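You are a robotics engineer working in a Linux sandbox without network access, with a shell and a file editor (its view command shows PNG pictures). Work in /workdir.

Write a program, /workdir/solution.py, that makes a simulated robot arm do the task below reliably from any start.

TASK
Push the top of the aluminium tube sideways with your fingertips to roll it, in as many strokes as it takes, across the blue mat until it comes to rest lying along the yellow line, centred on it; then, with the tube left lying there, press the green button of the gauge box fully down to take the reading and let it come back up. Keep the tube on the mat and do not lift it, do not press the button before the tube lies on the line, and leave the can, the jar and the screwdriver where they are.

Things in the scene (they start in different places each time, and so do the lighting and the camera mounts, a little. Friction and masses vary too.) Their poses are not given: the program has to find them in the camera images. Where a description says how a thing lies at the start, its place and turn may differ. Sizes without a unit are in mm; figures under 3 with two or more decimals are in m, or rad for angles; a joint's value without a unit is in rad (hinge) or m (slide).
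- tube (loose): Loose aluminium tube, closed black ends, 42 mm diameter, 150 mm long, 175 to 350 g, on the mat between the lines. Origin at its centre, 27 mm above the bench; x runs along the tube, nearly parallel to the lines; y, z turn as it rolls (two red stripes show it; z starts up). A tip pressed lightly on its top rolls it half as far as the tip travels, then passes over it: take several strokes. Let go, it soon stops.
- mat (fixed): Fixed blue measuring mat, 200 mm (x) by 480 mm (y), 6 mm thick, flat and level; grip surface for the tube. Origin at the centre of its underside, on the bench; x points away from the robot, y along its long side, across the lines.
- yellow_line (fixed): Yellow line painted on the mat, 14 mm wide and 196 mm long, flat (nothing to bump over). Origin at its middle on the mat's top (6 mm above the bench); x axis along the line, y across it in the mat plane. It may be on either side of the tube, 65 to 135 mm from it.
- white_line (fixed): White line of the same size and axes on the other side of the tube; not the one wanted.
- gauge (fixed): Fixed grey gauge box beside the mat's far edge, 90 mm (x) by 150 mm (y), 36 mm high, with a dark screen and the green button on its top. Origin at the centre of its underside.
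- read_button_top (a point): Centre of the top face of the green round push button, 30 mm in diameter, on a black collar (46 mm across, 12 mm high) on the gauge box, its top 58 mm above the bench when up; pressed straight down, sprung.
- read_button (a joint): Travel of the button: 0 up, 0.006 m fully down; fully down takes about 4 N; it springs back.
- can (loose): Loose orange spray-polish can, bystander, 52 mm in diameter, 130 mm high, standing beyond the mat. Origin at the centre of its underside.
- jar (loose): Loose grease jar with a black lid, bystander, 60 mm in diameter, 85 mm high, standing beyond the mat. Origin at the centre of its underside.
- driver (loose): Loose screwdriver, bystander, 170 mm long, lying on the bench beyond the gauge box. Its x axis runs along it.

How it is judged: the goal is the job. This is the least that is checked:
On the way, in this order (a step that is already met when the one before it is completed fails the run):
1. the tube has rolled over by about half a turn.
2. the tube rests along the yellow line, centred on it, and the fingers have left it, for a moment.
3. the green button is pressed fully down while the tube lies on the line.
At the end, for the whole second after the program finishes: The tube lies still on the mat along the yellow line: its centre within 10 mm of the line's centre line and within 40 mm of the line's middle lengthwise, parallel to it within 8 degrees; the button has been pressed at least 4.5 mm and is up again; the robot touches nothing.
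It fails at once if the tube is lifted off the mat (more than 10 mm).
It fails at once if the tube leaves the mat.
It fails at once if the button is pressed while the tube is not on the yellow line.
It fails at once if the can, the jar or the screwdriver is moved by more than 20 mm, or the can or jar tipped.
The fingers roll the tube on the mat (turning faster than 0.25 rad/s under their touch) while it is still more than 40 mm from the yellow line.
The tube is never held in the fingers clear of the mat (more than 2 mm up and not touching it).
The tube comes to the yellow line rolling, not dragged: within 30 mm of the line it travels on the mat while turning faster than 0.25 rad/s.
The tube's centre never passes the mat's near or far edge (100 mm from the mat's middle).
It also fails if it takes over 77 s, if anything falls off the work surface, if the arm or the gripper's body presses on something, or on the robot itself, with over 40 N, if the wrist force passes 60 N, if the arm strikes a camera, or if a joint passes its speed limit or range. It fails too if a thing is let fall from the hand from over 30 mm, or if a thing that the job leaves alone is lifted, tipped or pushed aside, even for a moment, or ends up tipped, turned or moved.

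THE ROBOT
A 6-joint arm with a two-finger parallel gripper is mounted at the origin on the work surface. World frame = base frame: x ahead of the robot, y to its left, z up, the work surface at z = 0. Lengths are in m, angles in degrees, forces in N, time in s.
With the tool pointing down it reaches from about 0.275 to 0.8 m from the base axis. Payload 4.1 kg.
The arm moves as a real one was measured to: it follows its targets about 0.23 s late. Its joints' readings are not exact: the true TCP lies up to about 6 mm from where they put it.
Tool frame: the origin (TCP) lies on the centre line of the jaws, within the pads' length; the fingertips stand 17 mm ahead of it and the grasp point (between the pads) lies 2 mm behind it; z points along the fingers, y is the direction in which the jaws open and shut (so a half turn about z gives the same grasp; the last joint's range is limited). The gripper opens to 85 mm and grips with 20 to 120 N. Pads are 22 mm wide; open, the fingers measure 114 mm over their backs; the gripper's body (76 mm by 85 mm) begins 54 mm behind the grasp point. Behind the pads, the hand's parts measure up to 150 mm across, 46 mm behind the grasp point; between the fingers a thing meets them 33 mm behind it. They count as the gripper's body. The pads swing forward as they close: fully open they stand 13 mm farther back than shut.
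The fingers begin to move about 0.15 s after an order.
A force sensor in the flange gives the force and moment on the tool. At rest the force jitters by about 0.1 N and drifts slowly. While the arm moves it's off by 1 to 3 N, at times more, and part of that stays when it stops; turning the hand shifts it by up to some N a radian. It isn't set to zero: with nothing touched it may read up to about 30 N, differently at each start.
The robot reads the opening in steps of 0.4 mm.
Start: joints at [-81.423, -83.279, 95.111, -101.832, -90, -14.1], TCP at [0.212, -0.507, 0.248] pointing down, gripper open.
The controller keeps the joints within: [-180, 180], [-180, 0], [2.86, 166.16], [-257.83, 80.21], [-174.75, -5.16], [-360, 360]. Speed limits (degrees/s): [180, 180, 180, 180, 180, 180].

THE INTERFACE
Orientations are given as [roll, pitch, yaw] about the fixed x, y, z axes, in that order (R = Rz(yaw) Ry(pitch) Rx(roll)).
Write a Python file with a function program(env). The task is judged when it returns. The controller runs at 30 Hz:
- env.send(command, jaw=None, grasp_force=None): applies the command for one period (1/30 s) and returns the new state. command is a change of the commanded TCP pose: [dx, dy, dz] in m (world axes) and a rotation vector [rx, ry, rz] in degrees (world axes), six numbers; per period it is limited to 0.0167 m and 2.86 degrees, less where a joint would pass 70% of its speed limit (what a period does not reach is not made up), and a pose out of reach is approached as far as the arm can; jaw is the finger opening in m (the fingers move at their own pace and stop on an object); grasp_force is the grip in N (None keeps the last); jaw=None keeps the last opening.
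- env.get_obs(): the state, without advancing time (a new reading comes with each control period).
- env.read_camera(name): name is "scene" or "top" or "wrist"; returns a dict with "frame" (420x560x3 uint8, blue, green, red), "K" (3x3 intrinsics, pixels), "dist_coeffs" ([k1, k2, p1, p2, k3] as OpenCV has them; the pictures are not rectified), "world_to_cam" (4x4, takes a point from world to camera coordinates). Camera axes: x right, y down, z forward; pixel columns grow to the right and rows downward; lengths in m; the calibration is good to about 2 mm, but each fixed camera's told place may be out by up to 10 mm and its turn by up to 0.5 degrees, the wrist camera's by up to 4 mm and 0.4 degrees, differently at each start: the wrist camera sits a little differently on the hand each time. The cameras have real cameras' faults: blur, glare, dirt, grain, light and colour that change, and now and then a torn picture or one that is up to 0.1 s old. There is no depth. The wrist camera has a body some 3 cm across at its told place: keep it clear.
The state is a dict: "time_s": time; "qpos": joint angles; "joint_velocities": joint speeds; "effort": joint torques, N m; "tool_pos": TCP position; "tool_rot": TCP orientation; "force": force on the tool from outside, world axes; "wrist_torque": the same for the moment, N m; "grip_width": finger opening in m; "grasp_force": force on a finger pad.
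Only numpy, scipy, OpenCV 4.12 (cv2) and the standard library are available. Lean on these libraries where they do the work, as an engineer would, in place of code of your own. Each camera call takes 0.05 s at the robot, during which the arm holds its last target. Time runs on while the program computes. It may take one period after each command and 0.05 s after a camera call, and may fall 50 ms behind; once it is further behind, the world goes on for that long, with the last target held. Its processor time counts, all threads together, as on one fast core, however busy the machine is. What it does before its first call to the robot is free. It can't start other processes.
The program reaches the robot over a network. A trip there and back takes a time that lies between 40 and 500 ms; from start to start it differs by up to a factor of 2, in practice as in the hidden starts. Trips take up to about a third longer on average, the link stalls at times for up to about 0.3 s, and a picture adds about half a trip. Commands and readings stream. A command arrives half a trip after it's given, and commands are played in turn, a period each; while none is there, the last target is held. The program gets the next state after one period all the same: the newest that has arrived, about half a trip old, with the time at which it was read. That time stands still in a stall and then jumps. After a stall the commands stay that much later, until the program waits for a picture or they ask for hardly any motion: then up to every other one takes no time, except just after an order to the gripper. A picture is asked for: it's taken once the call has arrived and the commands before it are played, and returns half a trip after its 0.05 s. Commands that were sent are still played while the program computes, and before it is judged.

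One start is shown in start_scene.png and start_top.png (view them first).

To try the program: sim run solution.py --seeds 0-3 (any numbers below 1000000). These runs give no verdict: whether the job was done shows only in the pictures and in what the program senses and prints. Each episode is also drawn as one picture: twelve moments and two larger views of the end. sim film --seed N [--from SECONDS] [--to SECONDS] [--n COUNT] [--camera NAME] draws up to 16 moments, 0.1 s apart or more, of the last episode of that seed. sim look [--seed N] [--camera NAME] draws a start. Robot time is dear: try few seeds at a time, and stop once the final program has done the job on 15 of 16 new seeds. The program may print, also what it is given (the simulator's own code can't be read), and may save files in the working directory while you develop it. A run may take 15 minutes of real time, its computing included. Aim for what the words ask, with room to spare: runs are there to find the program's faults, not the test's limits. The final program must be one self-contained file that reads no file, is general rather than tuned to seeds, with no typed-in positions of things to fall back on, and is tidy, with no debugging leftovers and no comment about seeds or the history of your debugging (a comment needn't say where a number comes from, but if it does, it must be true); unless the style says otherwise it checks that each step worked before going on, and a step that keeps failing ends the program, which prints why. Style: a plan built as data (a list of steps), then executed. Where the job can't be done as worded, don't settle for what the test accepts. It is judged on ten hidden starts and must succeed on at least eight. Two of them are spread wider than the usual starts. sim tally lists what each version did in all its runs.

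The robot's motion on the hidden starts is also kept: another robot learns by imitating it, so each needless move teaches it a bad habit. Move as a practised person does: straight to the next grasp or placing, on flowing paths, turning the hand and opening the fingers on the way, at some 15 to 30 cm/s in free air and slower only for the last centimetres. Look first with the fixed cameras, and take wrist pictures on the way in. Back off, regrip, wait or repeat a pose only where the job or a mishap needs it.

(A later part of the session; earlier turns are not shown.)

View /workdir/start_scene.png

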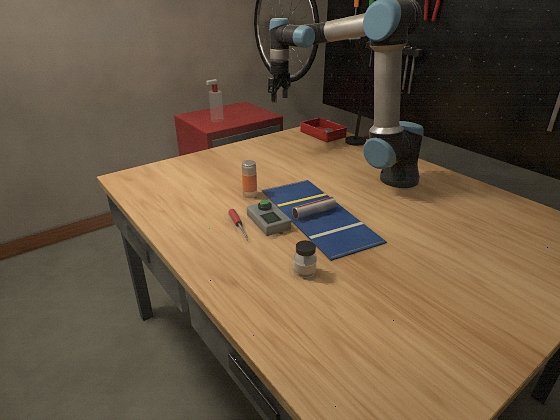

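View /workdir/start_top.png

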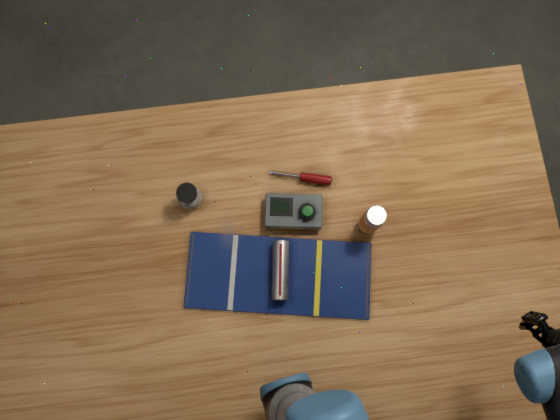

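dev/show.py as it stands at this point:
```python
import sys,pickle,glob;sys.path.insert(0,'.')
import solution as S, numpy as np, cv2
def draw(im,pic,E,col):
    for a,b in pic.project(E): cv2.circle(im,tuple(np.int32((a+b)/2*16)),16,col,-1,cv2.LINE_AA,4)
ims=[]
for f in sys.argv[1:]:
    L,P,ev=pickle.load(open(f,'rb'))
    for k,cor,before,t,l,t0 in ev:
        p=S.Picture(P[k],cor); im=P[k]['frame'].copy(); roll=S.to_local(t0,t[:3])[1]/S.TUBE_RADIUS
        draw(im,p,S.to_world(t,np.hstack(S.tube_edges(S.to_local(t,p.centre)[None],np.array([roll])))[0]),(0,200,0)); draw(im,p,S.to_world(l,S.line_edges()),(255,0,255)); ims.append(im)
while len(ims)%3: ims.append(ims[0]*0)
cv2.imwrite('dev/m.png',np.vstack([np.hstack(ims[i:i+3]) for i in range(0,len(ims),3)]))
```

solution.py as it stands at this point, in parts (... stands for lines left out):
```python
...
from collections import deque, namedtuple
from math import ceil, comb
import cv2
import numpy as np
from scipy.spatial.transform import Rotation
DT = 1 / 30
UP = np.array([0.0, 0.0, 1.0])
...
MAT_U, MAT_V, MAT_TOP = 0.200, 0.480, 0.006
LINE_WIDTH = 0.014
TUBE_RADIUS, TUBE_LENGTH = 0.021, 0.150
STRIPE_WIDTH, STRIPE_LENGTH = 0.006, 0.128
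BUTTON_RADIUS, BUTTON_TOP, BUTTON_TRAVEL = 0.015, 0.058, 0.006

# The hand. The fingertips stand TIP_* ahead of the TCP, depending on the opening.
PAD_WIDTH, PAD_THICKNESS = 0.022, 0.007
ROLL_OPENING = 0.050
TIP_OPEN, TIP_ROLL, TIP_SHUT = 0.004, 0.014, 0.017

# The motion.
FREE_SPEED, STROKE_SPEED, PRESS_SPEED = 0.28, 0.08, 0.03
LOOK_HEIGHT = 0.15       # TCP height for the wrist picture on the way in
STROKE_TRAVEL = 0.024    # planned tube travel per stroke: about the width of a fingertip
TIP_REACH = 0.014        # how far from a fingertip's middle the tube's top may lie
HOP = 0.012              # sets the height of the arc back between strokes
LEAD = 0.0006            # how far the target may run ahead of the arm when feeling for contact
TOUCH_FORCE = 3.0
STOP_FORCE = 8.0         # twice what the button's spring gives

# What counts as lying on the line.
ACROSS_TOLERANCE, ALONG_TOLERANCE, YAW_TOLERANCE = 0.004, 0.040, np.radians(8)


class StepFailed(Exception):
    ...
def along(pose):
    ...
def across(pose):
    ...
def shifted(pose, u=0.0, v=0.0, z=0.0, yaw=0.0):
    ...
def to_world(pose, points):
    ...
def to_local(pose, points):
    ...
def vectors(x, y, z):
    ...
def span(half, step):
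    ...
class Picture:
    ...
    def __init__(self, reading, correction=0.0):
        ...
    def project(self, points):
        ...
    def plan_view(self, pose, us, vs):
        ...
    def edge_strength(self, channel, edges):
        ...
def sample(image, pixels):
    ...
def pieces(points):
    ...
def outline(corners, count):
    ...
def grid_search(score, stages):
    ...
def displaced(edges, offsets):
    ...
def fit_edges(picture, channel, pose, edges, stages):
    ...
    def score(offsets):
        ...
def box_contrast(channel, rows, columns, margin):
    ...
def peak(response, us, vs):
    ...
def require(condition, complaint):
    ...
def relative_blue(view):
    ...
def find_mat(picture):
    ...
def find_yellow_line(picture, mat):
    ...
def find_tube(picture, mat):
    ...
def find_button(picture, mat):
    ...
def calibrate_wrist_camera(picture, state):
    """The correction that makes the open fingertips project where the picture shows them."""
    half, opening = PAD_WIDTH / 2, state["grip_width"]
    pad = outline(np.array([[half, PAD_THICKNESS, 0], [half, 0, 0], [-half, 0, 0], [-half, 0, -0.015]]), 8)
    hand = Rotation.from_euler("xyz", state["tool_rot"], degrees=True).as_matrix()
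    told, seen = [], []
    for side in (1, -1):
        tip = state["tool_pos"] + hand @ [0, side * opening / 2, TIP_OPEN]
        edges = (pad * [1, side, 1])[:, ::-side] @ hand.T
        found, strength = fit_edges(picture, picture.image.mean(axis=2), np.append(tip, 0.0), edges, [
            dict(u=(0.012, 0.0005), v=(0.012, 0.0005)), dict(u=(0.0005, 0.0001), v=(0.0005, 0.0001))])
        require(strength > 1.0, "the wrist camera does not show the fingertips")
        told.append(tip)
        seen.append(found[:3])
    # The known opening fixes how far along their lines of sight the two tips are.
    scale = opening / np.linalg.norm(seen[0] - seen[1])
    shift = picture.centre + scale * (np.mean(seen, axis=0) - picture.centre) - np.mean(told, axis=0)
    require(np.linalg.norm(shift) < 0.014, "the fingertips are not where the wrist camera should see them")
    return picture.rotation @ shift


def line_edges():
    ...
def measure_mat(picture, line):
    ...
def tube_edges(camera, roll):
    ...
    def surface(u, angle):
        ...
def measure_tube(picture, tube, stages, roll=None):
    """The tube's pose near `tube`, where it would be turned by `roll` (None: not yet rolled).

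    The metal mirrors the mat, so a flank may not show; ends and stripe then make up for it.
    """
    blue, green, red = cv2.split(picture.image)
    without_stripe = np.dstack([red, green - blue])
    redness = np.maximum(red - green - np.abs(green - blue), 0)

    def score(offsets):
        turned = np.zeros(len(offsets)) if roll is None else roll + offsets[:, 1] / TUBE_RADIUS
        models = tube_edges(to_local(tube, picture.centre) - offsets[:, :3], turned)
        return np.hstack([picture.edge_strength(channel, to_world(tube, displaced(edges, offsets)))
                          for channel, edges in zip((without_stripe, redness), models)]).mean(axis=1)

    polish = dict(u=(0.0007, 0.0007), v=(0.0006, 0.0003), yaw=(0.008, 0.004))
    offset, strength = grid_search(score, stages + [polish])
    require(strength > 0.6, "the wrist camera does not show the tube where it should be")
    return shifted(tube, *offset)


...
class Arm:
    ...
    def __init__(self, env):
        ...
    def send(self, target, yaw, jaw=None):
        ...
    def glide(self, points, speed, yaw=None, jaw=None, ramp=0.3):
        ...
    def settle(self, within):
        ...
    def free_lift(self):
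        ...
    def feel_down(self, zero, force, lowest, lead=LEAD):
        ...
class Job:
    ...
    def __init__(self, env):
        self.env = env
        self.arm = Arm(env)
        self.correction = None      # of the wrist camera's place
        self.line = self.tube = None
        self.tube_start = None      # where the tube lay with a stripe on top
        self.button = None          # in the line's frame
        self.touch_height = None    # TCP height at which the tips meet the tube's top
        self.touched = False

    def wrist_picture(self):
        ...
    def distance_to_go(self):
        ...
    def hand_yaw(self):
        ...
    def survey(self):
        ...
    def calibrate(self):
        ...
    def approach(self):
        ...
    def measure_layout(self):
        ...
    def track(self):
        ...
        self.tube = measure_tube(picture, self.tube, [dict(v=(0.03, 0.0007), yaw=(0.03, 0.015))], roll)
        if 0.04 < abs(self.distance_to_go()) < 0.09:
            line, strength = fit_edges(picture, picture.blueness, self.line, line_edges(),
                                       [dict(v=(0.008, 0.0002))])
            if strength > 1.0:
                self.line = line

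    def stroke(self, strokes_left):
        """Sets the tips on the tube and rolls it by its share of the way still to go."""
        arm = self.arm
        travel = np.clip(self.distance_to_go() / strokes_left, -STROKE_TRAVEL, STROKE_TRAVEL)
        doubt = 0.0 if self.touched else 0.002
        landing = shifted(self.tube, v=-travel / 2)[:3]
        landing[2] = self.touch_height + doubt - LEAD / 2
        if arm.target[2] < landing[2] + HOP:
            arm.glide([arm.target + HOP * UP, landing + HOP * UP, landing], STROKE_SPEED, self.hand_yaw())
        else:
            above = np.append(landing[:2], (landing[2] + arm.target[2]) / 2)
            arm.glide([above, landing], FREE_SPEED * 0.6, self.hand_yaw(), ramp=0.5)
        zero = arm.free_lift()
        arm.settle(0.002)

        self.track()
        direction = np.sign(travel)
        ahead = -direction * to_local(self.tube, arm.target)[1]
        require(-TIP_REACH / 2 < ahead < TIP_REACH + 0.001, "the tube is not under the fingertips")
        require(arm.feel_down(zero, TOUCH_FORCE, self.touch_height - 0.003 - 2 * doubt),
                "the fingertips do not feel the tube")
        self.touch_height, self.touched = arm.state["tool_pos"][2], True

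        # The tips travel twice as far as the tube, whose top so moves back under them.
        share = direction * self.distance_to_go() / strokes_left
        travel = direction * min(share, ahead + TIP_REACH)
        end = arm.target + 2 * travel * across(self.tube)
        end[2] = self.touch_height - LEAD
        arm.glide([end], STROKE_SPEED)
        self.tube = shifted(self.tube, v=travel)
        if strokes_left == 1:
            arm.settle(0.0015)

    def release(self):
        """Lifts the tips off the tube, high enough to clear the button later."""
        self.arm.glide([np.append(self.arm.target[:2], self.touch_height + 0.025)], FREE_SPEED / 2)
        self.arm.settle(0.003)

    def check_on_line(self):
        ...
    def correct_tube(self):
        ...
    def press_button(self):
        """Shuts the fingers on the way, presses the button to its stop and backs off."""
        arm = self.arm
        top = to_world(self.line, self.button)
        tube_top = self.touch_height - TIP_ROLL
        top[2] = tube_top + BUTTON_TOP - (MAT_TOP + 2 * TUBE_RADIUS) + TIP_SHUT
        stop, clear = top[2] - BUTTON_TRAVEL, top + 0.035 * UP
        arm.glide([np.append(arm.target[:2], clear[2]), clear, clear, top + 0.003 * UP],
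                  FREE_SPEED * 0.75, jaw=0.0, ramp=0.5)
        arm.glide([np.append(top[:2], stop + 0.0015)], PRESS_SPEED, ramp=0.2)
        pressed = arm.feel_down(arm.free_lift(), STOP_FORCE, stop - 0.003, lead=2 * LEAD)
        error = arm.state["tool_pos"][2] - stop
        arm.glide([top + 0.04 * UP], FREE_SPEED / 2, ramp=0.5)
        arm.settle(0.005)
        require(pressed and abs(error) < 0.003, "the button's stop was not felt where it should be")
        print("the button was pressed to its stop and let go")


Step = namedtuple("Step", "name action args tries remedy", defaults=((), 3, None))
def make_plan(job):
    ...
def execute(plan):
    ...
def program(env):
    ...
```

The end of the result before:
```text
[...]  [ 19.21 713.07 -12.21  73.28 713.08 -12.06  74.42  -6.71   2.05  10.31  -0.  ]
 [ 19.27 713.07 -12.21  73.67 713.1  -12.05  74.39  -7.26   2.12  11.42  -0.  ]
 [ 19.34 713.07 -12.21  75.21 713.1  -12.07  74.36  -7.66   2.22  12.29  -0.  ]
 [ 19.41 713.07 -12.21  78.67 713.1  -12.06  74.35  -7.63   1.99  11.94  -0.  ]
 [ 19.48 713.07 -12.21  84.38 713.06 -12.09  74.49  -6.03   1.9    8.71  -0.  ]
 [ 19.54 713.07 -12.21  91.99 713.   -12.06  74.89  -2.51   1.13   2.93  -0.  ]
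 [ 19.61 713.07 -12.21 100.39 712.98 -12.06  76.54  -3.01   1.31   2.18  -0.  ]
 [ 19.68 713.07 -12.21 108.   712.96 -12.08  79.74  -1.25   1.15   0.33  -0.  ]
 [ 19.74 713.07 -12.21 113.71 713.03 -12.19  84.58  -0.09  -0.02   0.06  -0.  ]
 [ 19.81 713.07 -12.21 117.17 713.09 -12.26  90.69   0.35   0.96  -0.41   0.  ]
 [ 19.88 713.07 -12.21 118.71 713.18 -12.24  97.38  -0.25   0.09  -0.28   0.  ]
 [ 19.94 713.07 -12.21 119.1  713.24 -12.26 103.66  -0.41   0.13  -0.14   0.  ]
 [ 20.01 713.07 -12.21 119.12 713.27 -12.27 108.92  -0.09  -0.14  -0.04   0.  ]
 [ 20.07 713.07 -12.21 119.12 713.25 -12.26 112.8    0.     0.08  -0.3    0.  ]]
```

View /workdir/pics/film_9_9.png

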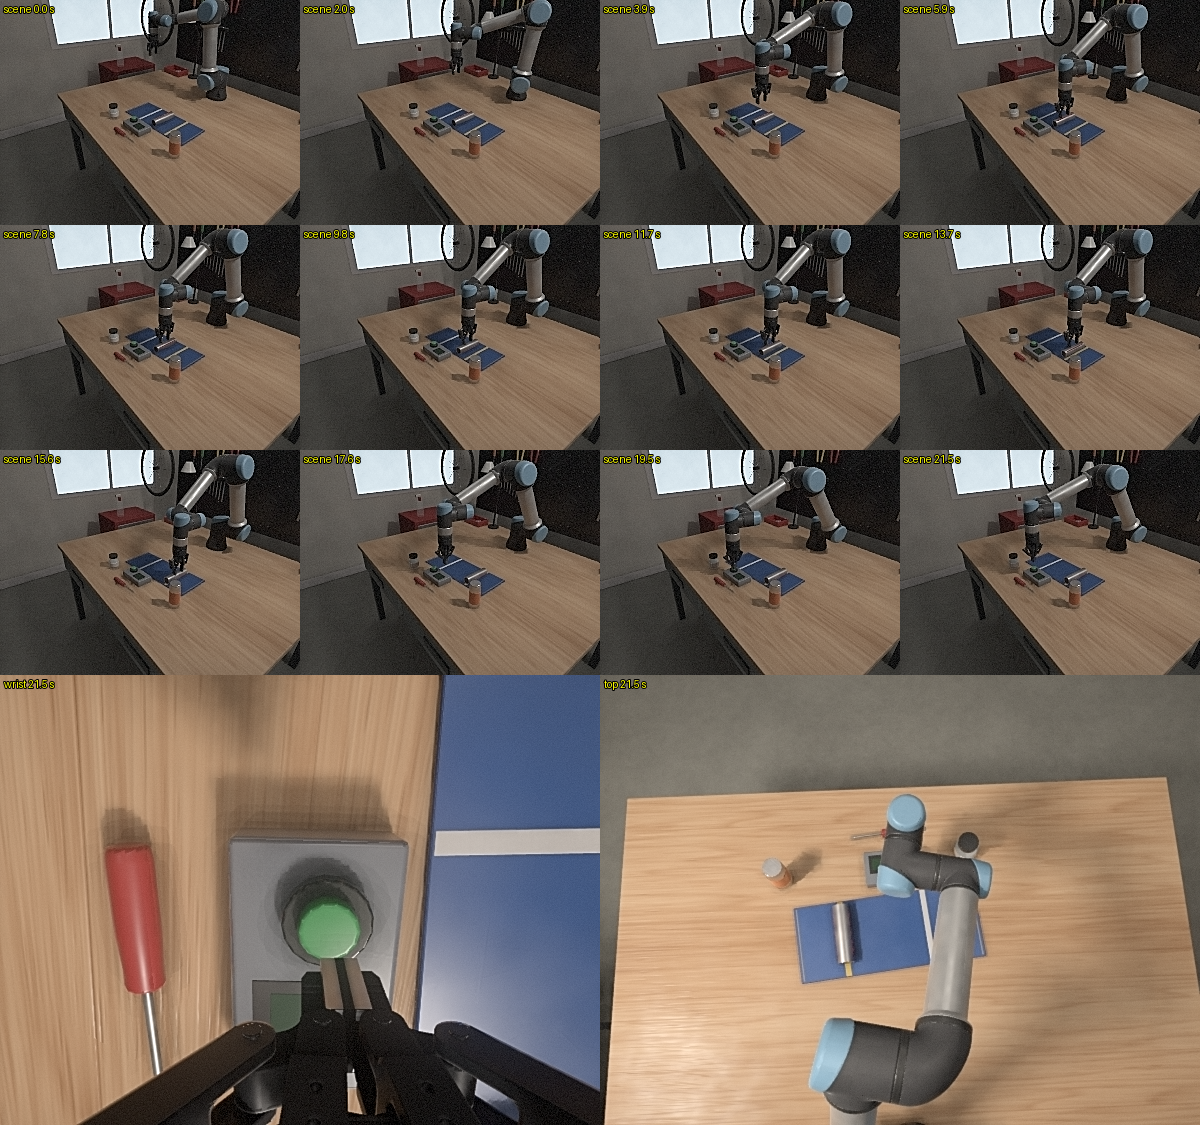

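```bash
cd /workdir; python3 - <<'E'
s=open('solution.py').read()
def rep(a,b):
    global s
    assert s.count(a)==1,a
    s=s.replace(a,b)
rep("ROLL_OPENING = 0.050\n","PAD_GAP_EXCESS = 0.0024  # the pads look this much farther apart than the opening reads\nROLL_OPENING = 0.050\n")
rep('state["grip_width"]\n','state["grip_width"] + PAD_GAP_EXCESS\n')
rep("TOUCH_FORCE = 3.0\n","PRESS_DEPTH = 0.0006     # of the target below the tube's top during a stroke\nCONTACT_STIFFNESS = 25e3  # N per m of measured height, fingertips on the tube\nTOUCH_FORCE = 3.0\n")
rep("        self.touched = False\n","        self.touched = False\n        self.force_zero = None\n")
a=s.index("    def stroke("); b=s.index("    def release(")
s=s[:a]+'''    def set_tips(self, travel):
        """Brings the tips over the tube's top, set back for a roll of `travel`."""
        arm = self.arm
        landing = shifted(self.tube, v=-travel / 2)[:3]
        landing[2] = self.touch_height + (-PRESS_DEPTH if self.touched else FIRST_GAP)
        if np.linalg.norm(landing - arm.target) < 0.001:
            return
        if arm.target[2] < landing[2] + HOP:
            arm.glide([arm.target + HOP * UP, landing + HOP * UP, landing], HOP_SPEED)
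        else:
            above = np.append(landing[:2], (landing[2] + arm.target[2]) / 2)
            arm.glide([above, landing], FREE_SPEED * 0.6, self.hand_yaw(), ramp=0.5)
        self.force_zero = arm.free_lift()
        arm.settle(0.0025)

    def stroke(self, strokes_left):
        """Sets the tips on the tube and rolls it by its share of the way still to go."""
        arm = self.arm
        direction = np.sign(self.distance_to_go())
        self.set_tips(direction * min(abs(self.distance_to_go()) / strokes_left, STROKE_TRAVEL))
        self.track()
        ahead = -direction * to_local(self.tube, arm.target)[1]
        require(-TIP_REACH / 2 < ahead < TIP_REACH + 0.001, "the tube is not under the fingertips")
        lowest = self.touch_height - (0.003 if self.touched else 0.008)
        require(arm.feel_down(self.force_zero, TOUCH_FORCE, lowest), "the fingertips do not feel the tube")
        squeeze = (arm.state["force"][2] - self.force_zero) / CONTACT_STIFFNESS
        self.touch_height, self.touched = arm.state["tool_pos"][2] + squeeze, True

        # The tips travel twice as far as the tube, whose top so moves back under them.
        share = direction * self.distance_to_go() / strokes_left
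        travel = direction * min(share, ahead + TIP_REACH)
        end = arm.target + 2 * travel * across(self.tube)
        end[2] = self.touch_height - PRESS_DEPTH
        arm.glide([end], STROKE_SPEED)
        self.tube = shifted(self.tube, v=travel)
        if strokes_left == 1:
            arm.settle(0.002)

'''+s[b:]
rep("FREE_SPEED, STROKE_SPEED, PRESS_SPEED = 0.28, 0.08, 0.03","FREE_SPEED, HOP_SPEED, STROKE_SPEED, PRESS_SPEED = 0.28, 0.10, 0.08, 0.03")
rep("LEAD = 0.0006 ","FIRST_GAP = 0.0015       # left above the tube as the camera sees it, before the first touch\nLEAD = 0.0007 ")
rep("""        arm.glide([np.append(top[:2], stop + 0.0015)], PRESS_SPEED, ramp=0.2)
        pressed = arm.feel_down(arm.free_lift(), STOP_FORCE""","""        zero = arm.free_lift()
        arm.glide([np.append(top[:2], stop + 0.0015)], PRESS_SPEED, ramp=0.2)
        pressed = arm.feel_down(zero, STOP_FORCE""")
rep("""        return np.hstack([picture.edge_strength(channel, to_world(tube, displaced(edges, offsets)))
                          for channel, edges in zip((without_stripe, redness), models)]).mean(axis=1)
""","""        match = np.hstack([picture.edge_strength(channel, to_world(tube, displaced(edges, offsets)))
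                           for channel, edges in zip((without_stripe, redness), models)]).mean(axis=1)
        if roll is None:
            return match
        # A rolled tube is expected near its predicted place, pointing the same way.
        return match - 0.2 * np.tanh(offsets[:, 1] / 0.005) ** 2 - 0.1 * np.degrees(offsets[:, 3]) ** 2
""")
rep("strength > 0.6,","strength > 0.3,")
open('solution.py','w').write(s)
E
cat solution.py dev/wrap.py > dev/t.py; sim run dev/t.py --seeds 6,8,11,2 | grep -v drawn
```

```text
seed 6: ran (21.17 s, 0.06 s of it while the program computed)
  peaks (forces smoothed over 0.04 s; joint_speed as a share of its limit): {'wrist_N': 15.98, 'joint_speed': 0.27}
  printed:
    cor [ 2.9  3.5 -0.9] [4.1, 5.6]
    3.7 measure_layout: vs guess [8.6 0.8 2.7] rel line [ 10.1 -96. ] yaw -2.9 line moved [6.  2.7 2.7] str [4.0, 3.2, 2.7]
    5.0 track: vs guess [-0.7  0.4  0. ] rel line [  9.4 -95.6] yaw -2.9 line moved [0. 0. 0.] str [1.3]
    6.6    stroke: touch +0.73  Fmax 15.5 Fmid 14.2 Fend 13.0
    7.6 track: vs guess [-0.7 -0.7  0. ] rel line [  9.9 -73.9] yaw -3.2 line moved [-0.   1.6  0. ] str [0.8, 1.3]
    8.6    stroke: touch +0.35  Fmax 13.3 Fmid 12.4 Fend 10.0
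    9.6 track: vs guess [ 0.7 -2.1  0. ] rel line [ 11.8 -50.6] yaw -2.9 line moved [-0.  -0.8  0. ] str [1.6, 1.6]
    10.5    stroke: touch +0.18  Fmax 12.4 Fmid 11.1 Fend 8.8
    11.5 track: vs guess [ 0.7 -0.3  0. ] rel line [ 13.7 -27.1] yaw -2.3 line moved [0. 0. 0.] str [1.2]
    12.8    stroke: touch -0.09  Fmax 12.6 Fmid 10.6 Fend 2.7
    13.7 track: vs guess [-0.  -3.1  0. ] rel line [14.7 -4.5] yaw -2.7 line moved [0. 0. 0.] str [1.0]
    check the tube, try 1: the tube is off the line: -4.5 mm across, +14.7 mm along, -2.7 degrees
    14.7 track: vs guess [0.  2.1 0. ] rel line [14.8 -2.4] yaw -3.2 line moved [0. 0. 0.] str [1.3]
    15.2    stroke: touch +0.70  Fmax 12.1 Fmid 11.0 Fend 7.2
    16.1 track: vs guess [ 0.7 -0.7  0. ] rel line [15.5 -0.7] yaw -3.2 line moved [0. 0. 0.] str [2.7]
    the tube lies on the line: -0.7 mm across, +15.5 mm along, -3.2 degrees
    the button was pressed to its stop and let go
    19.8 press: lowest vs expected stop 0.5 Fmax 13.9
    /workdir/dev/r_1799221448549272397.pkl
seed 8: ran (19.55 s)
  peaks (forces smoothed over 0.04 s; joint_speed as a share of its limit): {'wrist_N': 19.42, 'joint_speed': 0.26}
  printed:
    cor [0.2 3.7 0.9] [2.8, 5.5]
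    3.8 measure_layout: vs guess [0.2 1.7 3. ] rel line [ -7.4 -86.7] yaw -1.4 line moved [1.2 2.4 3. ] str [4.1, 3.1, 3.2]
    5.2 track: vs guess [-0.7  0.4  0. ] rel line [ -8.1 -86.1] yaw -1.4 line moved [-0.  -0.2  0. ] str [1.3, 1.2]
    7.2    stroke: touch -0.18  Fmax 18.8 Fmid 12.5 Fend 16.4
    8.2 track: vs guess [0.  0.3 0. ] rel line [ -7.5 -65.1] yaw -1.4 line moved [0.  0.8 0. ] str [1.4, 1.8]
    9.1    stroke: touch +0.28  Fmax 16.0 Fmid 14.0 Fend 13.7
    10.2 track: vs guess [ 0.7 -2.8  0. ] rel line [ -6.4 -47.2] yaw -1.4 line moved [0. 1. 0.] str [2.0, 1.8]
    11.1    stroke: touch +0.25  Fmax 13.7 Fmid 12.6 Fend 10.7
    12.2 track: vs guess [ 0.7 -0.7  0. ] rel line [ -5.1 -25.9] yaw -1.7 line moved [0. 0. 0.] str [1.2]
    13.7    stroke: touch -0.53  Fmax 19.0 Fmid 17.8 Fend 8.8
    14.7 track: vs guess [0.7 1.4 0. ] rel line [-3.7  0.8] yaw -1.4 line moved [0. 0. 0.] str [1.2]
    the tube lies on the line: +0.8 mm across, -3.7 mm along, -1.4 degrees
    the button was pressed to its stop and let go
    18.2 press: lowest vs expected stop 1.7 Fmax 16.9
    /workdir/dev/r_1799221443430952383.pkl
seed 11: ran (22.28 s, 0.05 s of it while the program computed)
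  peaks (forces smoothed over 0.04 s; joint_speed as a share of its limit): {'wrist_N': 18.09, 'joint_speed': 0.3}
  printed:
    cor [2.9 5.4 3.5] [4.3, 3.6]
    3.4 measure_layout: vs guess [13.   0.2  2.1] rel line [  -5.4 -129. ] yaw 1.1 line moved [14.   1.2  2.1] str [4.5, 2.5, 2.7]
    4.9 track: vs guess [-0.7  0.4  0. ] rel line [  -6.1 -128.6] yaw 1.4 line moved [0. 0. 0.] str [1.1]
    6.3    stroke: touch +0.93  Fmax 17.6 Fmid 13.2 Fend 14.7
    7.3 track: vs guess [-0.   0.7  0. ] rel line [  -6.6 -106.5] yaw 1.8 line moved [0. 0. 0.] str [0.9]
    8.2    stroke: touch +0.31  Fmax 15.4 Fmid 13.7 Fend 11.6
    9.2 track: vs guess [ 0.  -3.1  0. ] rel line [ -7.2 -89.3] yaw 1.5 line moved [-0.  1.  0.] str [1.6, 1.0]
    10.1    stroke: touch +0.32  Fmax 12.3 Fmid 11.7 Fend 9.6
    11.1 track: vs guess [ 0.7 -0.3  0. ] rel line [ -7.1 -68.2] yaw 1.1 line moved [0.  0.2 0. ] str [1.1, 1.8]
    12.3    stroke: touch -0.40  Fmax 16.1 Fmid 14.3 Fend 15.3
    13.3 track: vs guess [ 0.  -0.4  0. ] rel line [ -7.5 -45.9] yaw 1.7 line moved [0. 0. 0.] str [0.9, 0.6]
    14.2    stroke: touch +0.18  Fmax 14.4 Fmid 13.7 Fend 12.1
    15.2 track: vs guess [ 0.7 -0.7  0. ] rel line [ -7.5 -23.6] yaw 1.5 line moved [0. 0. 0.] str [1.1]
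    16.4    stroke: touch +0.19  Fmax 13.7 Fmid 12.1 Fend 3.7
    17.3 track: vs guess [ 0.7 -2.4  0. ] rel line [-7.3 -2.4] yaw 1.3 line moved [0. 0. 0.] str [2.4]
    the tube lies on the line: -2.4 mm across, -7.3 mm along, +1.3 degrees
    the button was pressed to its stop and let go
    20.9 press: lowest vs expected stop 1.0 Fmax 15.8
    /workdir/dev/r_1799221448325009187.pkl
seed 2: ran (18.99 s, 0.08 s of it while the program computed)
  peaks (forces smoothed over 0.04 s; joint_speed as a share of its limit): {'wrist_N': 18.86, 'joint_speed': 0.29}
  printed:
    cor [2.2 5.6 3. ] [3.5, 4.9]
    3.5 measure_layout: vs guess [-8.3 -7.6  3. ] rel line [ 3.3 92.5] yaw 2.9 line moved [-7.2 -8.1  3. ] str [4.1, 4.9, 2.7]
    5.1 track: vs guess [0.7 0.3 0. ] rel line [ 4.  92.8] yaw 3.1 line moved [0. 0. 0.] str [1.7]
    6.7    stroke: touch +0.76  Fmax 8.9 Fmid 8.5 Fend 6.2
    7.8 track: vs guess [ 0. -1.  0.] rel line [ 5.3 68.4] yaw 3.1 line moved [0.  0.2 0. ] str [1.2, 3.2]
    8.7    stroke: touch -0.11  Fmax 9.2 Fmid 8.2 Fend 6.9
    9.8 track: vs guess [0.  0.7 0. ] rel line [ 6.5 45.9] yaw 3.1 line moved [0.  0.4 0. ] str [0.8, 3.0]
    10.8    stroke: touch +0.15  Fmax 10.3 Fmid 9.4 Fend 6.2
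    11.8 track: vs guess [ 0.7 -1.7  0. ] rel line [ 8.5 21.3] yaw 3.1 line moved [0. 0. 0.] str [1.2]
    13.1    stroke: touch -0.20  Fmax 10.2 Fmid 9.6 Fend 4.0
    14.1 track: vs guess [0. 0. 0.] rel line [9.7 0. ] yaw 3.1 line moved [0. 0. 0.] str [1.2]
    the tube lies on the line: +0.0 mm across, +9.7 mm along, +3.1 degrees
    the button was pressed to its stop and let go
    17.6 press: lowest vs expected stop 0.9 Fmax 16.3
    /workdir/dev/r_1799221441837412138.pkl
4 run
```

```bash
cd /workdir; cat > dev/an.py <<'E'
import sys,pickle,glob;sys.path.insert(0,'.')
import solution as S, numpy as np, cv2
np.set_printoptions(suppress=True,precision=1,linewidth=220)
for f in sorted(glob.glob('dev/r_*'))[-int(sys.argv[1]):]:
    L,P,ev=pickle.load(open(f,'rb')); print(f)
    for i,(k,cor,before,t,l,t0) in enumerate(ev):
        p=S.Picture(P[k],cor); roll=S.to_local(t0,t[:3])[1]/S.TUBE_RADIUS
        b,g,r=cv2.split(p.image); ws=np.dstack([r,g-b]); red=np.maximum(r-g-abs(g-b),0)
        vs=S.span(.005,.0001); off=np.zeros((len(vs),4)); off[:,1]=vs
        c,s=S.tube_edges(S.to_local(t,p.centre)-off[:,:3],np.full(len(vs),roll))
        E=p.edge_strength(ws,S.to_world(t,S.displaced(c,off))); R=p.edge_strength(red,S.to_world(t,S.displaced(s,off))).mean(1)
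        parts=[E[:,:20].mean(1),E[:,30:50].mean(1),np.c_[E[:,20:30],E[:,50:]].mean(1),R]
        cam=S.to_local(t,p.centre); ph=np.degrees((roll-np.arctan2(cam[1],cam[2])+np.pi/2)%np.pi-np.pi/2)
        o=P[k]['obs']
        line=' phase %4.0f '%ph+' '.join('%s %+.1f(%.1f)'%(n,vs[np.argmax(x)]*1e3,x.max()) for n,x in zip(('near','far','ends','stripe'),parts))
        if 0<i<len(ev)-1:
            t1=o['time_s']; M=L[(L[:,0]>t1)&(L[:,0]<P[ev[i+1][0]]['obs']['time_s']-.4)]
            v=S.to_local(t,M[:,4:7])[:,1]; v0=S.to_local(t,M[0,1:4])[1]; rel=(v-v0)/2-v
            F=M[:,9]-np.median(L[(L[:,0]>t1-.5)&(L[:,0]<t1-.2),9]); h=(M[:,6]+F/25e3)*1e3
            m=(F>2.5); 
            if m.sum()>5:
                o_=np.argsort(rel[m]); xs=np.arange(-14,15,2); y=np.interp(xs,rel[m][o_]*1e3,h[m][o_],left=np.nan,right=np.nan)
                line+='  '+' '.join('  . ' if np.isnan(a) else '%4.0f'%((a-np.nanmax(y))*100) for a in y)
        print(line)
E
python3 dev/an.py 6; python3 dev/show.py dev/r_1799221448549272397.pkl dev/r_1799221441837412138.pkl
```

View /workdir/dev/m.png

```text
dev/r_1799221328903692980.pkl
 phase   20 near -0.1(1.8) far +0.6(2.4) ends +0.3(4.0) stripe -0.1(5.8)
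 phase   24 near +0.1(1.7) far +0.5(1.9) ends -0.4(2.8) stripe -0.1(5.1)    .    .   -41  -15   -5   -2    0   -4   -7   -8  -14  -28  -56   .    . 
 phase  -36 near -0.2(1.3) far +0.5(1.5) ends -0.1(3.2) stripe +0.0(4.7)    .    .   -30   -7   -1    0   -4   -4   -5   -5   -8  -20  -47   .    . 
 phase   83 near -0.2(2.4) far +1.3(1.2) ends +0.6(3.4) stripe +1.2(0.2)    .    .   -21   -8   -1    0   -4   -4   -2   -6  -14  -32  -56   .    . 
 phase   24 near -0.2(4.0) far +0.5(1.1) ends -0.2(3.5) stripe +0.6(4.0)    .    .   -27  -11    0   -0   -2   -5   -5   -6  -14  -25  -47   .    . 
 phase  -37 near -0.5(1.9) far +0.1(1.2) ends -0.2(3.8) stripe +0.2(5.8)
dev/r_1799221335048749523.pkl
 phase   19 near -0.3(0.9) far -5.0(1.5) ends +0.4(2.4) stripe +0.1(3.9)
 phase   29 near +0.0(1.1) far +0.2(1.2) ends +0.0(0.8) stripe +0.0(2.4)    .    .    .   -28  -17  -13  -10   -7   -4    0   -0  -21  -52   .    . 
 phase   85 near -0.5(1.2) far +0.7(1.2) ends -0.4(0.6) stripe +1.7(0.3)    .    .    .    .    .    .    .    .    .    .    .    .    .    .    . 
 phase   89 near -4.0(0.2) far -0.9(0.8) ends +0.2(1.2) stripe -0.1(0.7)    .    .    .    .   -13   -6   -3   -3   -9   -4    0   -4  -13   .    . 
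 phase  -44 near +2.5(1.8) far +0.7(1.1) ends +1.2(1.0) stripe -0.3(1.9)    .    .    .   -19   -8   -2   -1    0   -4   -3   -5   .    .    .    . 
 phase   16 near +0.1(1.2) far +0.6(2.5) ends +0.4(0.6) stripe -1.0(1.8)    .    .    .   -15   -5   -1    0   -2   -3   -8   -8  -16  -33   .    . 
 phase   73 near -0.3(0.8) far +1.1(0.6) ends +1.0(1.3) stripe +0.1(3.2)    .    .   -41  -18   -7   -5   -1    0   -4   -1   -6   -8  -25   .    . 
 phase  -62 near -0.1(1.7) far +0.8(0.7) ends -0.6(1.0) stripe -0.1(2.3)
dev/r_1799221441837412138.pkl
 phase   20 near -0.3(0.9) far +0.4(1.9) ends -0.4(3.2) stripe -0.2(4.8)
 phase   24 near -0.2(1.0) far +0.5(1.3) ends -1.2(1.3) stripe -0.2(3.7)    .    .   -10   -1    0   -0   -4   -7   -8  -10  -21   .    .    .    . 
 phase  -42 near +2.9(1.3) far +0.3(0.9) ends -0.4(1.1) stripe -0.2(2.4)    .   -22   -6    0   -2   -2   -7   -6   -9  -11  -22   .    .    .    . 
 phase   78 near +2.3(0.9) far +1.9(1.6) ends -1.1(1.3) stripe +0.3(2.3)    .    .    -7    0   -0   -2   -3   -5   -6  -10  -20   .    .    .    . 
 phase   10 near +2.6(1.2) far +0.6(0.6) ends -0.6(1.4) stripe +0.3(3.2)    .   -22   -6   -2   -0   -0    0   -2   -2   -5  -21  -41   .    .    . 
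 phase  -46 near +3.0(2.0) far -3.7(0.7) ends -0.5(2.1) stripe +0.3(2.1)
dev/r_1799221443430952383.pkl
 phase   21 near +5.0(0.6) far -0.1(2.9) ends -1.5(3.6) stripe +0.1(6.2)
 phase   30 near +4.8(0.4) far -0.1(1.2) ends -0.5(1.1) stripe -0.1(2.4)    .    .    .    -6   -4   -3   -2    0   -2   -4  -14  -39  -80   .    . 
 phase   90 near -3.0(5.0) far +0.1(1.1) ends -0.9(0.7) stripe +0.9(1.3)    .    .    .   -12   -6   -0    0   -2   -2   -5   -9  -19  -50   .    . 
 phase  -40 near +3.6(4.3) far +0.4(2.2) ends +0.2(0.7) stripe -0.2(5.0)    .   -28  -10   -1   -2    0   -0   -3   -4   -7  -17  -40   .    .    . 
 phase   19 near +0.4(0.2) far +1.2(1.0) ends -0.5(1.7) stripe +0.2(2.6)    .   -35  -14    0   -1   -2   -1   -4   -5   -8  -24  -55  -95   .    . 
 phase   83 near -2.6(1.7) far -0.1(3.9) ends -2.0(1.7) stripe -1.3(1.2)
dev/r_1799221448325009187.pkl
 phase   21 near +3.7(0.5) far +0.0(2.1) ends -1.6(3.1) stripe +0.3(5.7)
 phase   30 near -0.7(0.7) far +0.2(1.0) ends +0.4(0.7) stripe +0.3(2.6)    .    .    .    -8   -1   -4   -1   -1    0   -2  -16  -40  -74   .    . 
 phase  -89 near -3.1(2.7) far -1.0(1.3) ends -0.8(1.1) stripe -2.9(0.7)    .    .    .   -16   -4   -0   -3    0   -2   -2   -5  -16  -37   .    . 
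 phase  -41 near +3.9(3.5) far +1.0(1.5) ends +0.9(1.1) stripe +0.1(4.8)    .   -26   -9    0   -0   -0   -2   -3   -2   -6  -18   .    .    .    . 
 phase   18 near -0.1(0.5) far +0.9(1.2) ends +0.7(1.2) stripe -0.1(2.5)    .    .   -20   -4    0   -1   -3   -2   -5   -7  -19  -36  -71   .    . 
 phase   79 near -0.9(0.5) far +1.0(2.0) ends +0.4(1.1) stripe -0.1(2.0)    .    .   -28  -10   -1   -2    0   -2   -4   -7  -15  -27  -55   .    . 
 phase  -40 near +0.5(3.8) far -0.5(1.2) ends -0.7(1.3) stripe -3.2(4.8)    .   -57  -31  -11   -4    0   -2   -3   -1   -7  -10  -25  -47   .    . 
 phase    8 near +0.0(0.7) far +0.7(3.1) ends +0.0(1.0) stripe +0.0(5.7)
dev/r_1799221448549272397.pkl
 phase   21 near -0.1(0.8) far +0.1(2.8) ends -0.9(2.0) stripe -0.1(5.0)
 phase   30 near -1.1(0.9) far +0.3(2.0) ends -1.0(1.4) stripe -0.2(2.1)    .    .   -23   -7   -0   -0    0   -2   -2   -2   -8  -26  -54  -95   . 
 phase  -87 near -2.0(2.0) far +0.6(1.8) ends +0.1(1.3) stripe -2.9(1.1)    .    .   -30  -12   -1    0   -4   -5   -3   -7  -12  -23  -49   .    . 
 phase  -25 near +0.2(1.3) far +1.2(0.9) ends +0.9(1.5) stripe +0.0(4.2)    .   -38  -14   -3    0   -1   -4   -0   -2   -4  -12  -28   .    .    . 
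 phase   39 near -1.1(0.7) far +0.9(1.1) ends -0.7(1.1) stripe +0.2(2.6)    .   -53  -26   -7    0   -2   -0   -1   -3   -1  -11  -25  -51   .    . 
 phase  -89 near +0.5(2.5) far +3.6(2.4) ends +3.0(1.3) stripe -0.2(1.9)
 phase  -75 near -0.7(2.2) far +1.4(1.3) ends +0.5(1.2) stripe +0.0(3.4)    .    .    .    .    .    .    .    .    .     0   .    .    .    .    . 
 phase  -74 near -0.7(3.3) far +0.7(1.7) ends +0.0(1.1) stripe +0.1(6.4)
```

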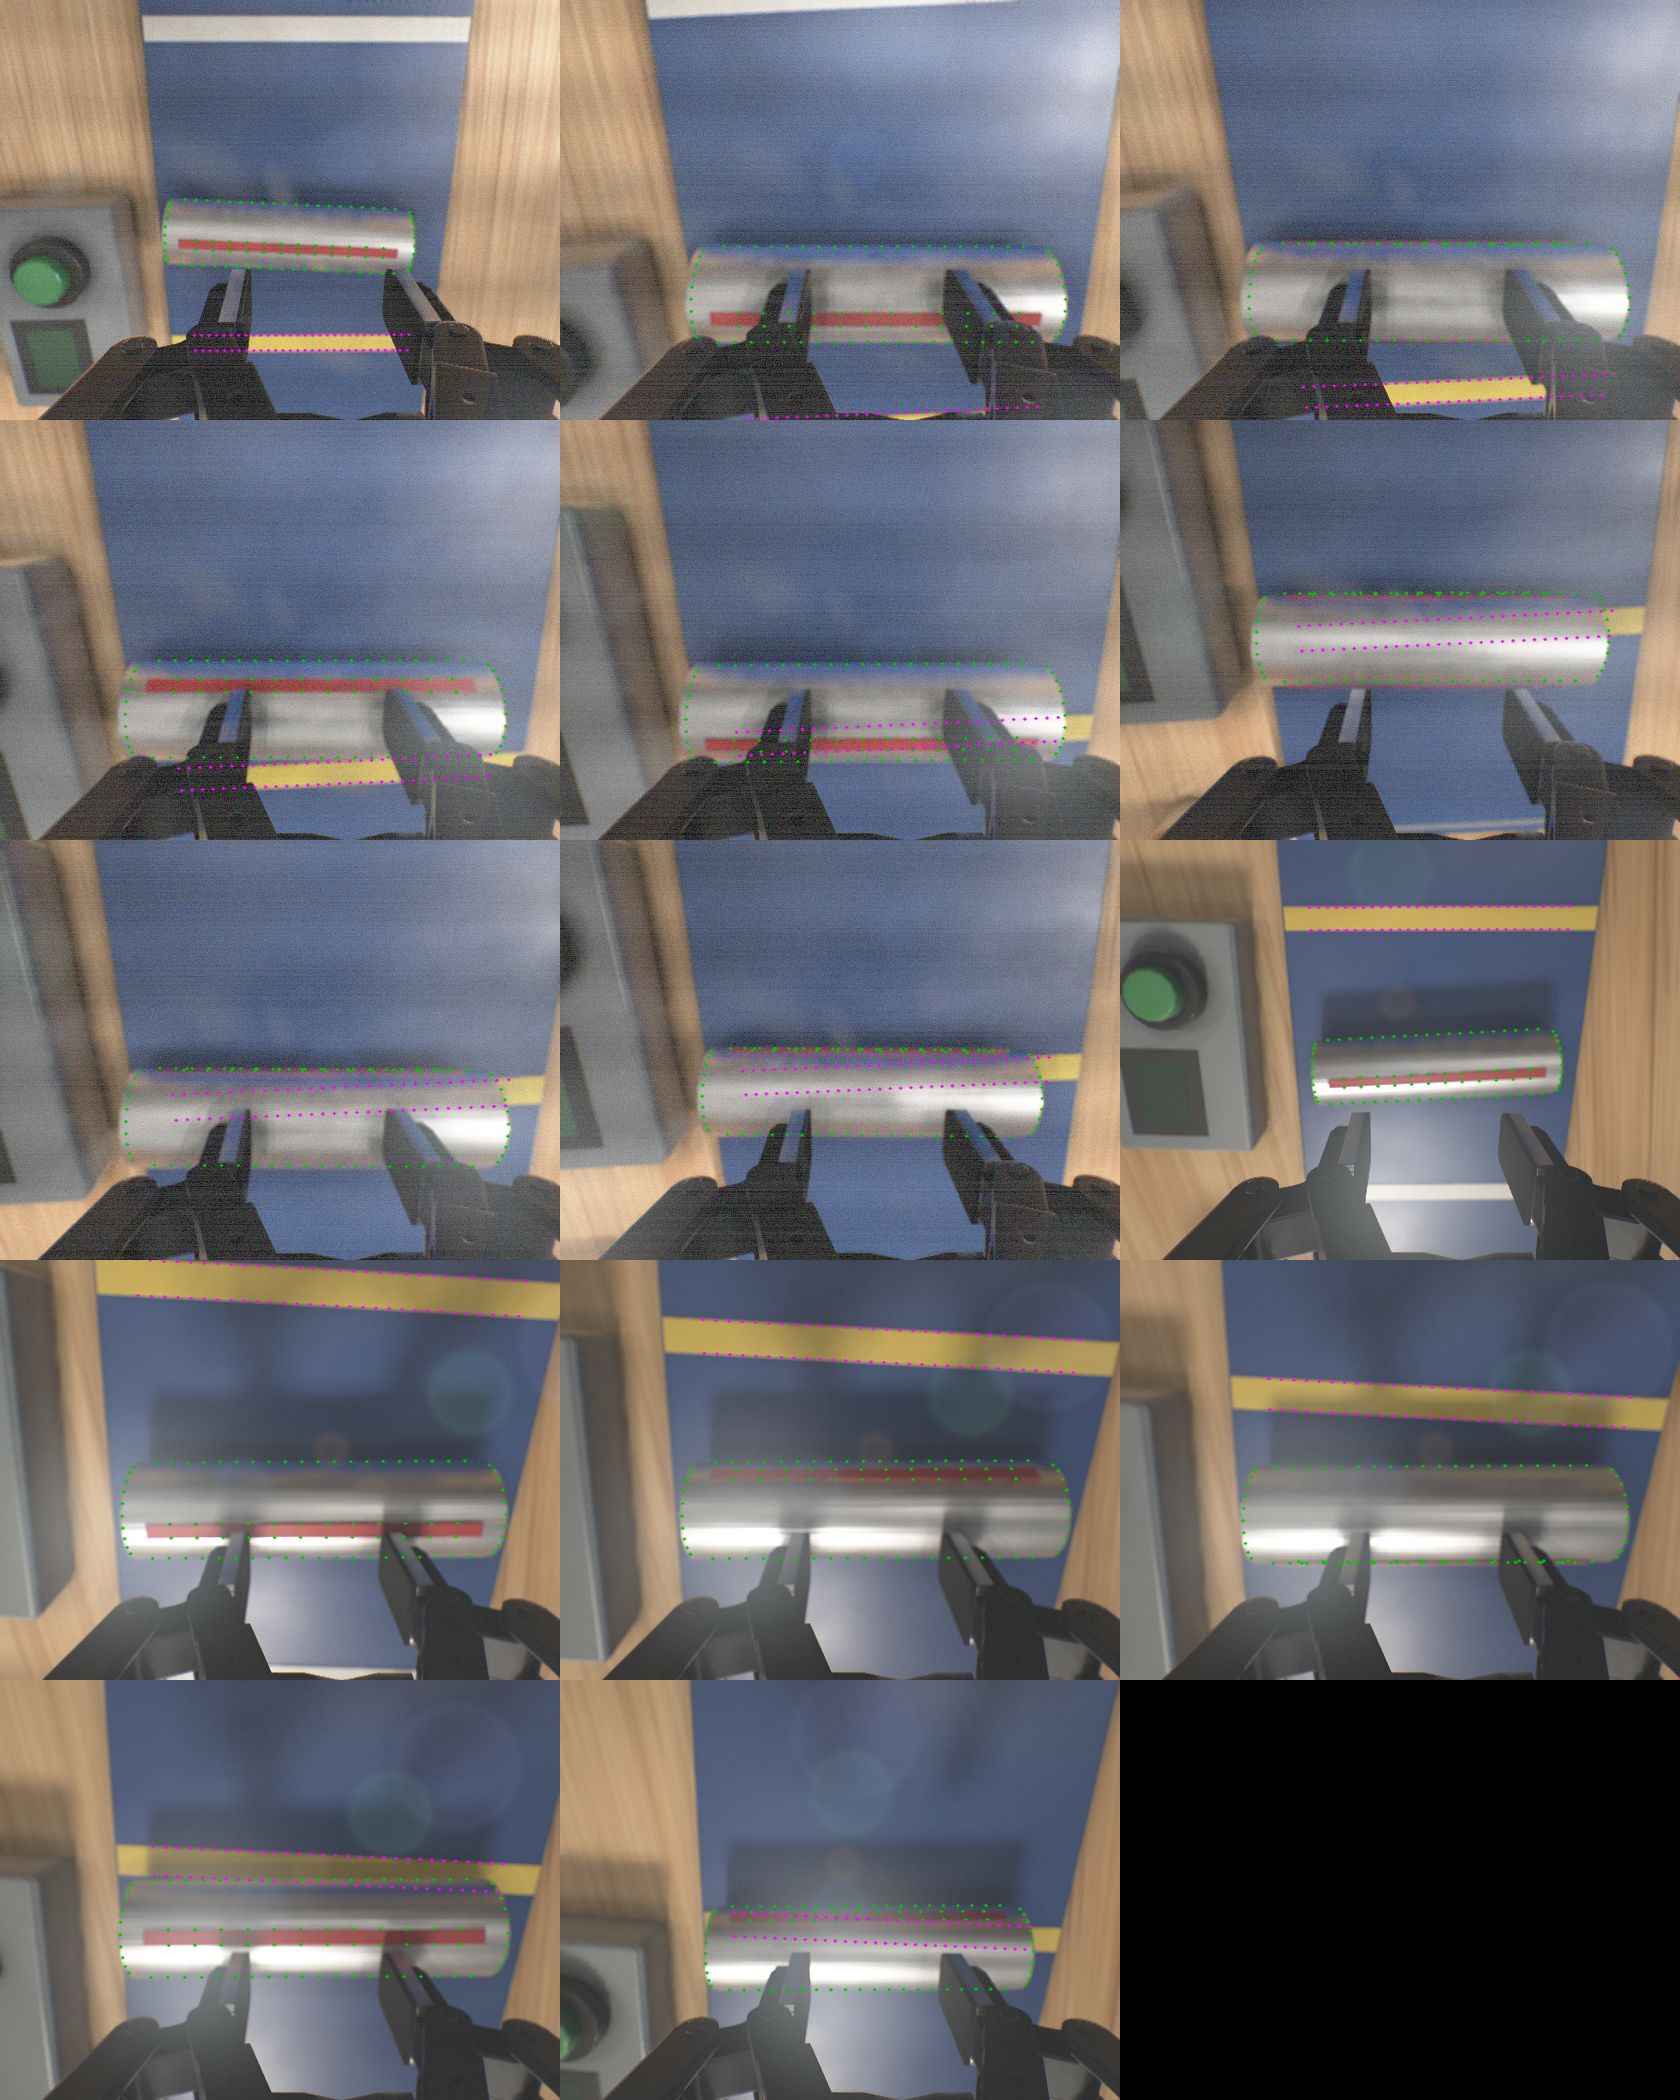

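```bash
cd /workdir; cat > dev/an2.py <<'E'
import sys,pickle,glob;sys.path.insert(0,'.')
import solution as S, numpy as np, cv2
np.set_printoptions(suppress=True,precision=1,linewidth=220)
for ex in (0,.0012,.0024):
  S.PAD_GAP_EXCESS=ex; print(ex)
  for f in sorted(glob.glob('dev/r_*')):
    L,P,ev=pickle.load(open(f,'rb')); out=[]
    for k,tip in((1,.004),(2,.014),(-1,.014)):
        S.TIP_OPEN=tip; st=dict(P[k]['obs']); p=S.Picture(P[k]); R=S.Rotation.from_euler('xyz',st['tool_rot'],degrees=True).as_matrix()
        st['tool_pos']=p.centre-R@np.array([.07517,-.01125,-.12635])
        try: out.append(R.T@p.rotation.T@S.calibrate_wrist_camera(p,st)*1e3)
        except S.StepFailed: out.append(np.full(3,np.nan))
    print(out[0],out[1]-out[0],out[2]-out[0])
E
python3 dev/an2.py
```

```text
0
[-2.9  2.5 -3.8] [10.1 -1.4 -7.3] [ 0.5 -0.1 -1.2]
[-0.7  2.9 -3.7] [-0.2  0.1  0.1] [-0.   0.1 -0.2]
[-3.9  1.9 -2.7] [-0.2  0.1  0.5] [-0.1 -0.1  0.3]
[-1.6 -0.1 -3.8] [1.7 0.2 3.1] [nan nan nan]
[-3.9  2.5 -2. ] [nan nan nan] [12.5 -1.4 -6.7]
[-1.   2.5 -5.3] [0.5 0.1 0.3] [ 0.2 -0.1 -0.3]
0.0012
[-3.5  2.5 -1.3] [ 9.1 -1.  -6.7] [-0.8  0.4 -0.4]
[-1.8  3.1 -1.9] [-0.8  0.1  1.3] [-0.9  0.1  1.3]
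[-4.9  2.1 -0.9] [-1.   0.1  2.1] [-0.9 -0.   1.9]
[-2.7  0.2 -2. ] [1.1 0.3 4.4] [nan nan nan]
[-4.5  2.4  1. ] [nan nan nan] [11.6 -1.  -6.8]
[-2.1  2.7 -3.6] [-0.3  0.2  1.8] [-0.4 -0.   1. ]
0.0024
[-5.1  2.9 -0.3] [ 9.1 -1.2 -4.7] [-0.9  0.2  1.5]
[-2.9  3.3  0. ] [-1.7  0.3  3. ] [-1.5  0.3  2.7]
[-6.2  2.2  1.1] [-1.7  0.4  3.5] [-1.6  0.2  3.2]
[-3.8  0.2 -0.2] [0.3 0.5 6.2] [nan nan nan]
[-6.2  2.9  1.7] [nan nan nan] [11.7 -1.2 -4.3]
[-3.1  2.9 -1.9] [-1.1  0.4  3.4] [-1.3  0.1  2.5]
```

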